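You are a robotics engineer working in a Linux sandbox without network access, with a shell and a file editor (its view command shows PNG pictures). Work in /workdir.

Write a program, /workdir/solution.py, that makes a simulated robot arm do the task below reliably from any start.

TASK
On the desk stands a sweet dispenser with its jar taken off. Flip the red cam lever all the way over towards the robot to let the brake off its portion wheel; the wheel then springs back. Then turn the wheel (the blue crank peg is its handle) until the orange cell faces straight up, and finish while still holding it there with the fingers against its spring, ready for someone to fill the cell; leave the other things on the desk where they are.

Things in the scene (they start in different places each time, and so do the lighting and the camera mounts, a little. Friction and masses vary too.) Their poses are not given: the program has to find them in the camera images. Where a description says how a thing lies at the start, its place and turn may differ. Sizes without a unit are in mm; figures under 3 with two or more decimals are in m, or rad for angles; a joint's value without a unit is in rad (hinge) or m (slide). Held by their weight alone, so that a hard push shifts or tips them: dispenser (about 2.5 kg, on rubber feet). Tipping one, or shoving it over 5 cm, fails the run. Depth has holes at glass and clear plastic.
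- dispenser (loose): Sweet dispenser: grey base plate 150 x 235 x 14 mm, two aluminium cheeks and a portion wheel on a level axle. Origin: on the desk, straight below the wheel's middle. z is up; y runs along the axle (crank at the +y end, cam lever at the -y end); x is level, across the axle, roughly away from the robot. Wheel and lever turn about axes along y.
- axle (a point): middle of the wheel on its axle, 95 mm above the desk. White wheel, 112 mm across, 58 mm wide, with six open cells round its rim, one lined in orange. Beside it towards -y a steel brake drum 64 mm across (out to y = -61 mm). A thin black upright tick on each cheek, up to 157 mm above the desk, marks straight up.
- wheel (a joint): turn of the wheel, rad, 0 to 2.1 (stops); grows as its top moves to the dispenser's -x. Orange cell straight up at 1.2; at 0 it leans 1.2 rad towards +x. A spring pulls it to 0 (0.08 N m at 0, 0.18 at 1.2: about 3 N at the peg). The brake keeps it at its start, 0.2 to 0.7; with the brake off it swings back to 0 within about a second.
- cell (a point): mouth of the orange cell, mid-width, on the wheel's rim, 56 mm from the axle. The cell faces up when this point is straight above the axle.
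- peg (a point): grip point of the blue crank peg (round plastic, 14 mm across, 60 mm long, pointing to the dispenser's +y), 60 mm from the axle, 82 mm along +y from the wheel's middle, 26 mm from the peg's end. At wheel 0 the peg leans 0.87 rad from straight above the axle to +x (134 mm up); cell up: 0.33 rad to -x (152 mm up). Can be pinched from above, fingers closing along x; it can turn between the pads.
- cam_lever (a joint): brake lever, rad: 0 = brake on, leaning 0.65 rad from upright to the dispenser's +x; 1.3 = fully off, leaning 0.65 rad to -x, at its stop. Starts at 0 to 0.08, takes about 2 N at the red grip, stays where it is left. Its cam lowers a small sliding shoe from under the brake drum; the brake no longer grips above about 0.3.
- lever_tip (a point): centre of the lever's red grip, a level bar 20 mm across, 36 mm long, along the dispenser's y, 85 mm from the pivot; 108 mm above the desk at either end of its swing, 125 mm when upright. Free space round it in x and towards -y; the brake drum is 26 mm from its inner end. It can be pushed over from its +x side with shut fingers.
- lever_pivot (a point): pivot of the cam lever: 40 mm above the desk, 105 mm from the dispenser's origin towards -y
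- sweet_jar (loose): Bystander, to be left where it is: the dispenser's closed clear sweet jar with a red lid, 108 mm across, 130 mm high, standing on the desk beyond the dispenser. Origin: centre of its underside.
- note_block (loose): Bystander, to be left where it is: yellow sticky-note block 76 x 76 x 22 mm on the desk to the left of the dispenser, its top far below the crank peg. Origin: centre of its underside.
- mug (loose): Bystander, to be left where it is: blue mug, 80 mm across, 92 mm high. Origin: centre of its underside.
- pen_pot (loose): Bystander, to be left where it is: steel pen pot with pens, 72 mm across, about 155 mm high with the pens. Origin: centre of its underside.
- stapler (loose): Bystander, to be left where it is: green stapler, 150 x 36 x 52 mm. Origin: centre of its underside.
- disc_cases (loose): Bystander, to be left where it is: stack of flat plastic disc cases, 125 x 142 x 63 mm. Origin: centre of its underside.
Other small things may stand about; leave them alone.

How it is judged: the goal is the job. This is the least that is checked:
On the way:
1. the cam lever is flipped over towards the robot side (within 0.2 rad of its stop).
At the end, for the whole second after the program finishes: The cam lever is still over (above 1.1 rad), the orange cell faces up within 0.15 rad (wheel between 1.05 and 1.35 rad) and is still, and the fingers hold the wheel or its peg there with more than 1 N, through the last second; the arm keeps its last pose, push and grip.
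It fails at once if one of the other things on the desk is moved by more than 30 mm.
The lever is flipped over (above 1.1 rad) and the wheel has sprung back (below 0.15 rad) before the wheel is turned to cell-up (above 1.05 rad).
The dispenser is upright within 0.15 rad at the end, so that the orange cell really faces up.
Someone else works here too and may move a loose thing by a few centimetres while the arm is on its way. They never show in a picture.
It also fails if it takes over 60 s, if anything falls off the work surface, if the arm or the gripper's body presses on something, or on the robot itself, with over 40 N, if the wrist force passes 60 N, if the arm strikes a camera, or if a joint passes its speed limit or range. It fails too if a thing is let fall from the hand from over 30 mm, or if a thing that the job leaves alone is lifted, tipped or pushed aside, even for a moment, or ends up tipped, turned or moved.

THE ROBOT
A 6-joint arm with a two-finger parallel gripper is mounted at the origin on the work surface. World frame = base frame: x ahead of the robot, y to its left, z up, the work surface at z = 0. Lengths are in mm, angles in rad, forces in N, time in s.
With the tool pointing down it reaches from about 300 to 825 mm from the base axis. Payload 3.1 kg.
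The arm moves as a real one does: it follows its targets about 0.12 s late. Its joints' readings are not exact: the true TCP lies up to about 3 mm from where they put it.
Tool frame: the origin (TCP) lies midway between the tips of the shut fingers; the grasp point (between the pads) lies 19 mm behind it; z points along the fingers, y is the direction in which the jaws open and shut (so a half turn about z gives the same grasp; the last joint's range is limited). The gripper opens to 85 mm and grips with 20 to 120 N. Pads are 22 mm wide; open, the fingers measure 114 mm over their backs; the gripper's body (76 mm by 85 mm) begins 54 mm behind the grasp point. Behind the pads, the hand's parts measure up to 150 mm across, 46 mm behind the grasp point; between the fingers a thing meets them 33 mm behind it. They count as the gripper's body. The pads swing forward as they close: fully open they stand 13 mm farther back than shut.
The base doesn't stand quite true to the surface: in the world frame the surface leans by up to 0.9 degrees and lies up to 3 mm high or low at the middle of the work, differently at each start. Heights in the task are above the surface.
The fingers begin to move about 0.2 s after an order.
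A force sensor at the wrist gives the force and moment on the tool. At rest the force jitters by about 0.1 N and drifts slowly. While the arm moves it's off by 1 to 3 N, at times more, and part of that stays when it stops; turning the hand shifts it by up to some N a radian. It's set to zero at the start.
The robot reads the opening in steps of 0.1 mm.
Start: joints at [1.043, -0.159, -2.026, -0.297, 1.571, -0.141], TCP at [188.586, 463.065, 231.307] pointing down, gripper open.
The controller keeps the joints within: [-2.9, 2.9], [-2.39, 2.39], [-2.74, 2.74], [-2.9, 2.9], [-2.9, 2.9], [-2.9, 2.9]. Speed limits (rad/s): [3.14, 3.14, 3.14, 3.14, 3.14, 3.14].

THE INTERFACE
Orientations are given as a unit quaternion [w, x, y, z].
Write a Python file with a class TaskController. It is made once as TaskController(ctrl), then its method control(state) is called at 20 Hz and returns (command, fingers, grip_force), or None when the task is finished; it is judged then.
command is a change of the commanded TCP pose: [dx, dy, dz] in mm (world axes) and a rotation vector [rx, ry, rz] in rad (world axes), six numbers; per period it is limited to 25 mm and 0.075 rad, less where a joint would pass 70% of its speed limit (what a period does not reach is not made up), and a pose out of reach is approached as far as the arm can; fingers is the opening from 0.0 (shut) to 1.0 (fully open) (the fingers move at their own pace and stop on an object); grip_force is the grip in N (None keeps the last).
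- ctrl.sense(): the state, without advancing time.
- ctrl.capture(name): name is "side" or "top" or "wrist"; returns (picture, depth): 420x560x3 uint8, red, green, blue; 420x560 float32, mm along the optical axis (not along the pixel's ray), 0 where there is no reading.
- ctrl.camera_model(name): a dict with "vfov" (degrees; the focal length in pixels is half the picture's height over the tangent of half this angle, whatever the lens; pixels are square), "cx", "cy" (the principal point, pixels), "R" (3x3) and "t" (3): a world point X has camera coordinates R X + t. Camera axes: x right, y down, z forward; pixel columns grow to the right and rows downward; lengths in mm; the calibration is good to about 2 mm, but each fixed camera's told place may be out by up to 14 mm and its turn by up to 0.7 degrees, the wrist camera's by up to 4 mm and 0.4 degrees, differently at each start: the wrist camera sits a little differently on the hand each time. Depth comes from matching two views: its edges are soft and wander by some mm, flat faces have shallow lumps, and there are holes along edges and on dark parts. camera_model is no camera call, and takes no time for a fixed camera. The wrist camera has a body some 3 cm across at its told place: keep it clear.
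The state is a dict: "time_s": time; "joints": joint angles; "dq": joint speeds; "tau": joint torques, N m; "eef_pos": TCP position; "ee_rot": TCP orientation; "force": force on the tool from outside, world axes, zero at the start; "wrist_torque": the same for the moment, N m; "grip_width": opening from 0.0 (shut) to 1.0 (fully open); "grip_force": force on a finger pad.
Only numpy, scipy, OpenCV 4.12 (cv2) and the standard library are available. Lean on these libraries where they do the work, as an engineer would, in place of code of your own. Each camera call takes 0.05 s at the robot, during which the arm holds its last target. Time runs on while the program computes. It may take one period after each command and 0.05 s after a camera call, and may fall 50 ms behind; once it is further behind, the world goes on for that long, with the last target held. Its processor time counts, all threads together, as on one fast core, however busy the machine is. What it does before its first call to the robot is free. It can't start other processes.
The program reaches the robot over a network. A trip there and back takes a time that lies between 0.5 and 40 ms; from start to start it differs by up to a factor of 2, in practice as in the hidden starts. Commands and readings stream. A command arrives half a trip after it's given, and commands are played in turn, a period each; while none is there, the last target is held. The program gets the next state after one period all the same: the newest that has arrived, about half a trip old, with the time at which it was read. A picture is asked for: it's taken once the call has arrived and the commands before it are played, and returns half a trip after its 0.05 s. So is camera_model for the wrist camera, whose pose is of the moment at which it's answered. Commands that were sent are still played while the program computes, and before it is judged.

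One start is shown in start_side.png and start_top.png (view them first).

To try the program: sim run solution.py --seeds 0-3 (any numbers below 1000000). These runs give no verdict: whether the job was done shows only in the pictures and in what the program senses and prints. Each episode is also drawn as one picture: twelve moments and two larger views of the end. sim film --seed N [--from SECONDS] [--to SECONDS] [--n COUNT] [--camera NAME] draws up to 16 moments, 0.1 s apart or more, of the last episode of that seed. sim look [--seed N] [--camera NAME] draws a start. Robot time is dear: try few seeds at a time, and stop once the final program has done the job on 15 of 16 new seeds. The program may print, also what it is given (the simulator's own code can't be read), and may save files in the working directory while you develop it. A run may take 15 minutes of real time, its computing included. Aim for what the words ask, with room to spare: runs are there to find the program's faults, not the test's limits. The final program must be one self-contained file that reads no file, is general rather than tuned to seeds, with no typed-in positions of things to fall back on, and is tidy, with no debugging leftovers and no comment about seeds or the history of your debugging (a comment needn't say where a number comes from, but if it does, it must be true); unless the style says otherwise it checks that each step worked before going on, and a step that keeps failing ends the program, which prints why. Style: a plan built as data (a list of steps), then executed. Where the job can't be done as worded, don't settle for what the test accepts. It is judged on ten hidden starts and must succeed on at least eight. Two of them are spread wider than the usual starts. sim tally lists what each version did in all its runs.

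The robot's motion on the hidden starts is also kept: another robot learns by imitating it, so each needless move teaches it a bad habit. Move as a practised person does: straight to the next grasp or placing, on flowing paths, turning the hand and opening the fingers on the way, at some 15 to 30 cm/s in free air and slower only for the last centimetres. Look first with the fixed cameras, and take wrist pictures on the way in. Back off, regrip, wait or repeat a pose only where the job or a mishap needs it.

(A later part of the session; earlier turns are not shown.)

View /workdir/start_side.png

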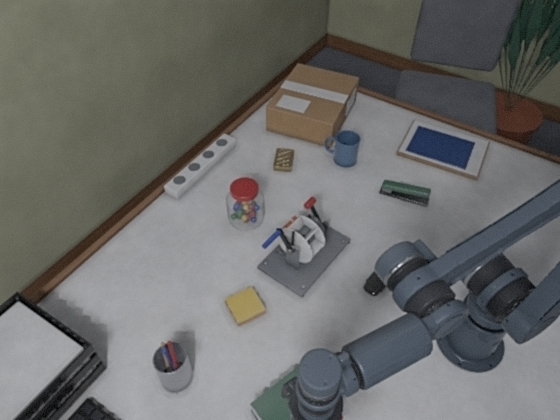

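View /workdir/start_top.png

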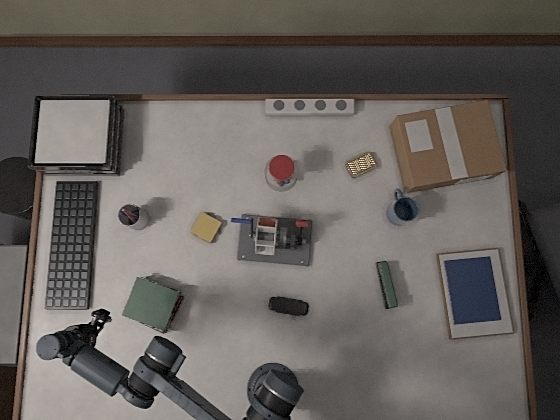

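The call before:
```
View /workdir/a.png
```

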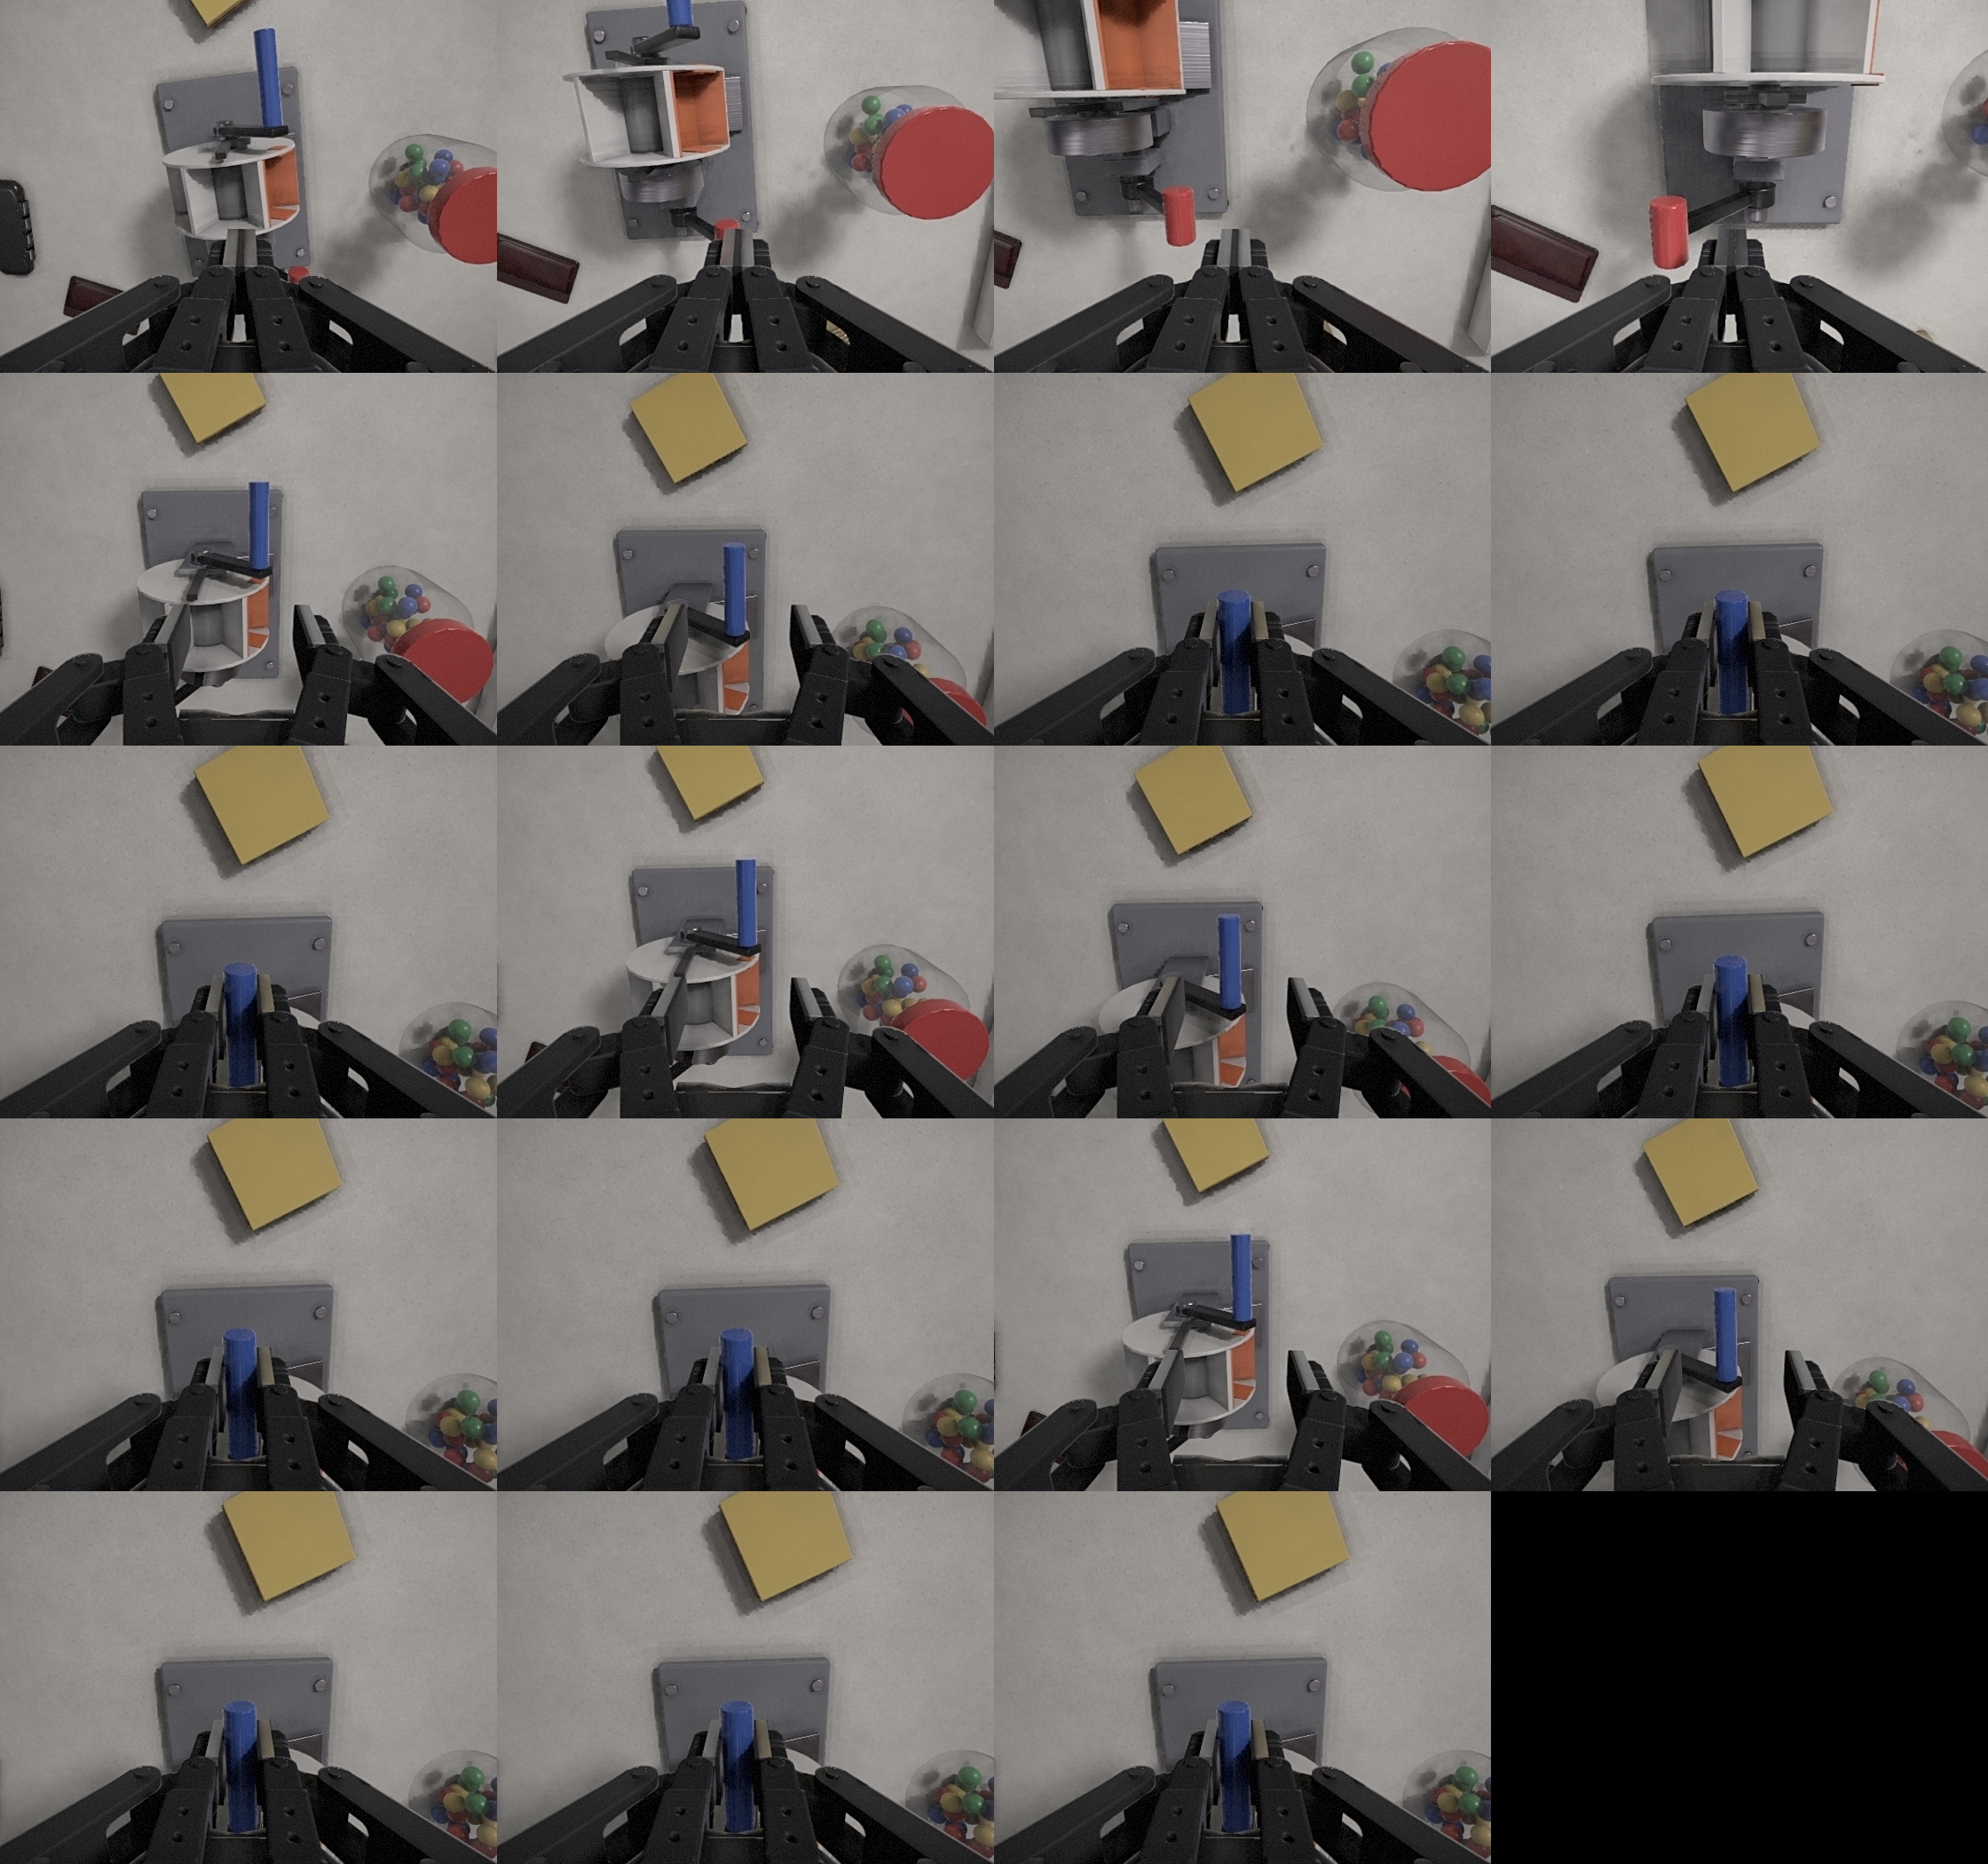

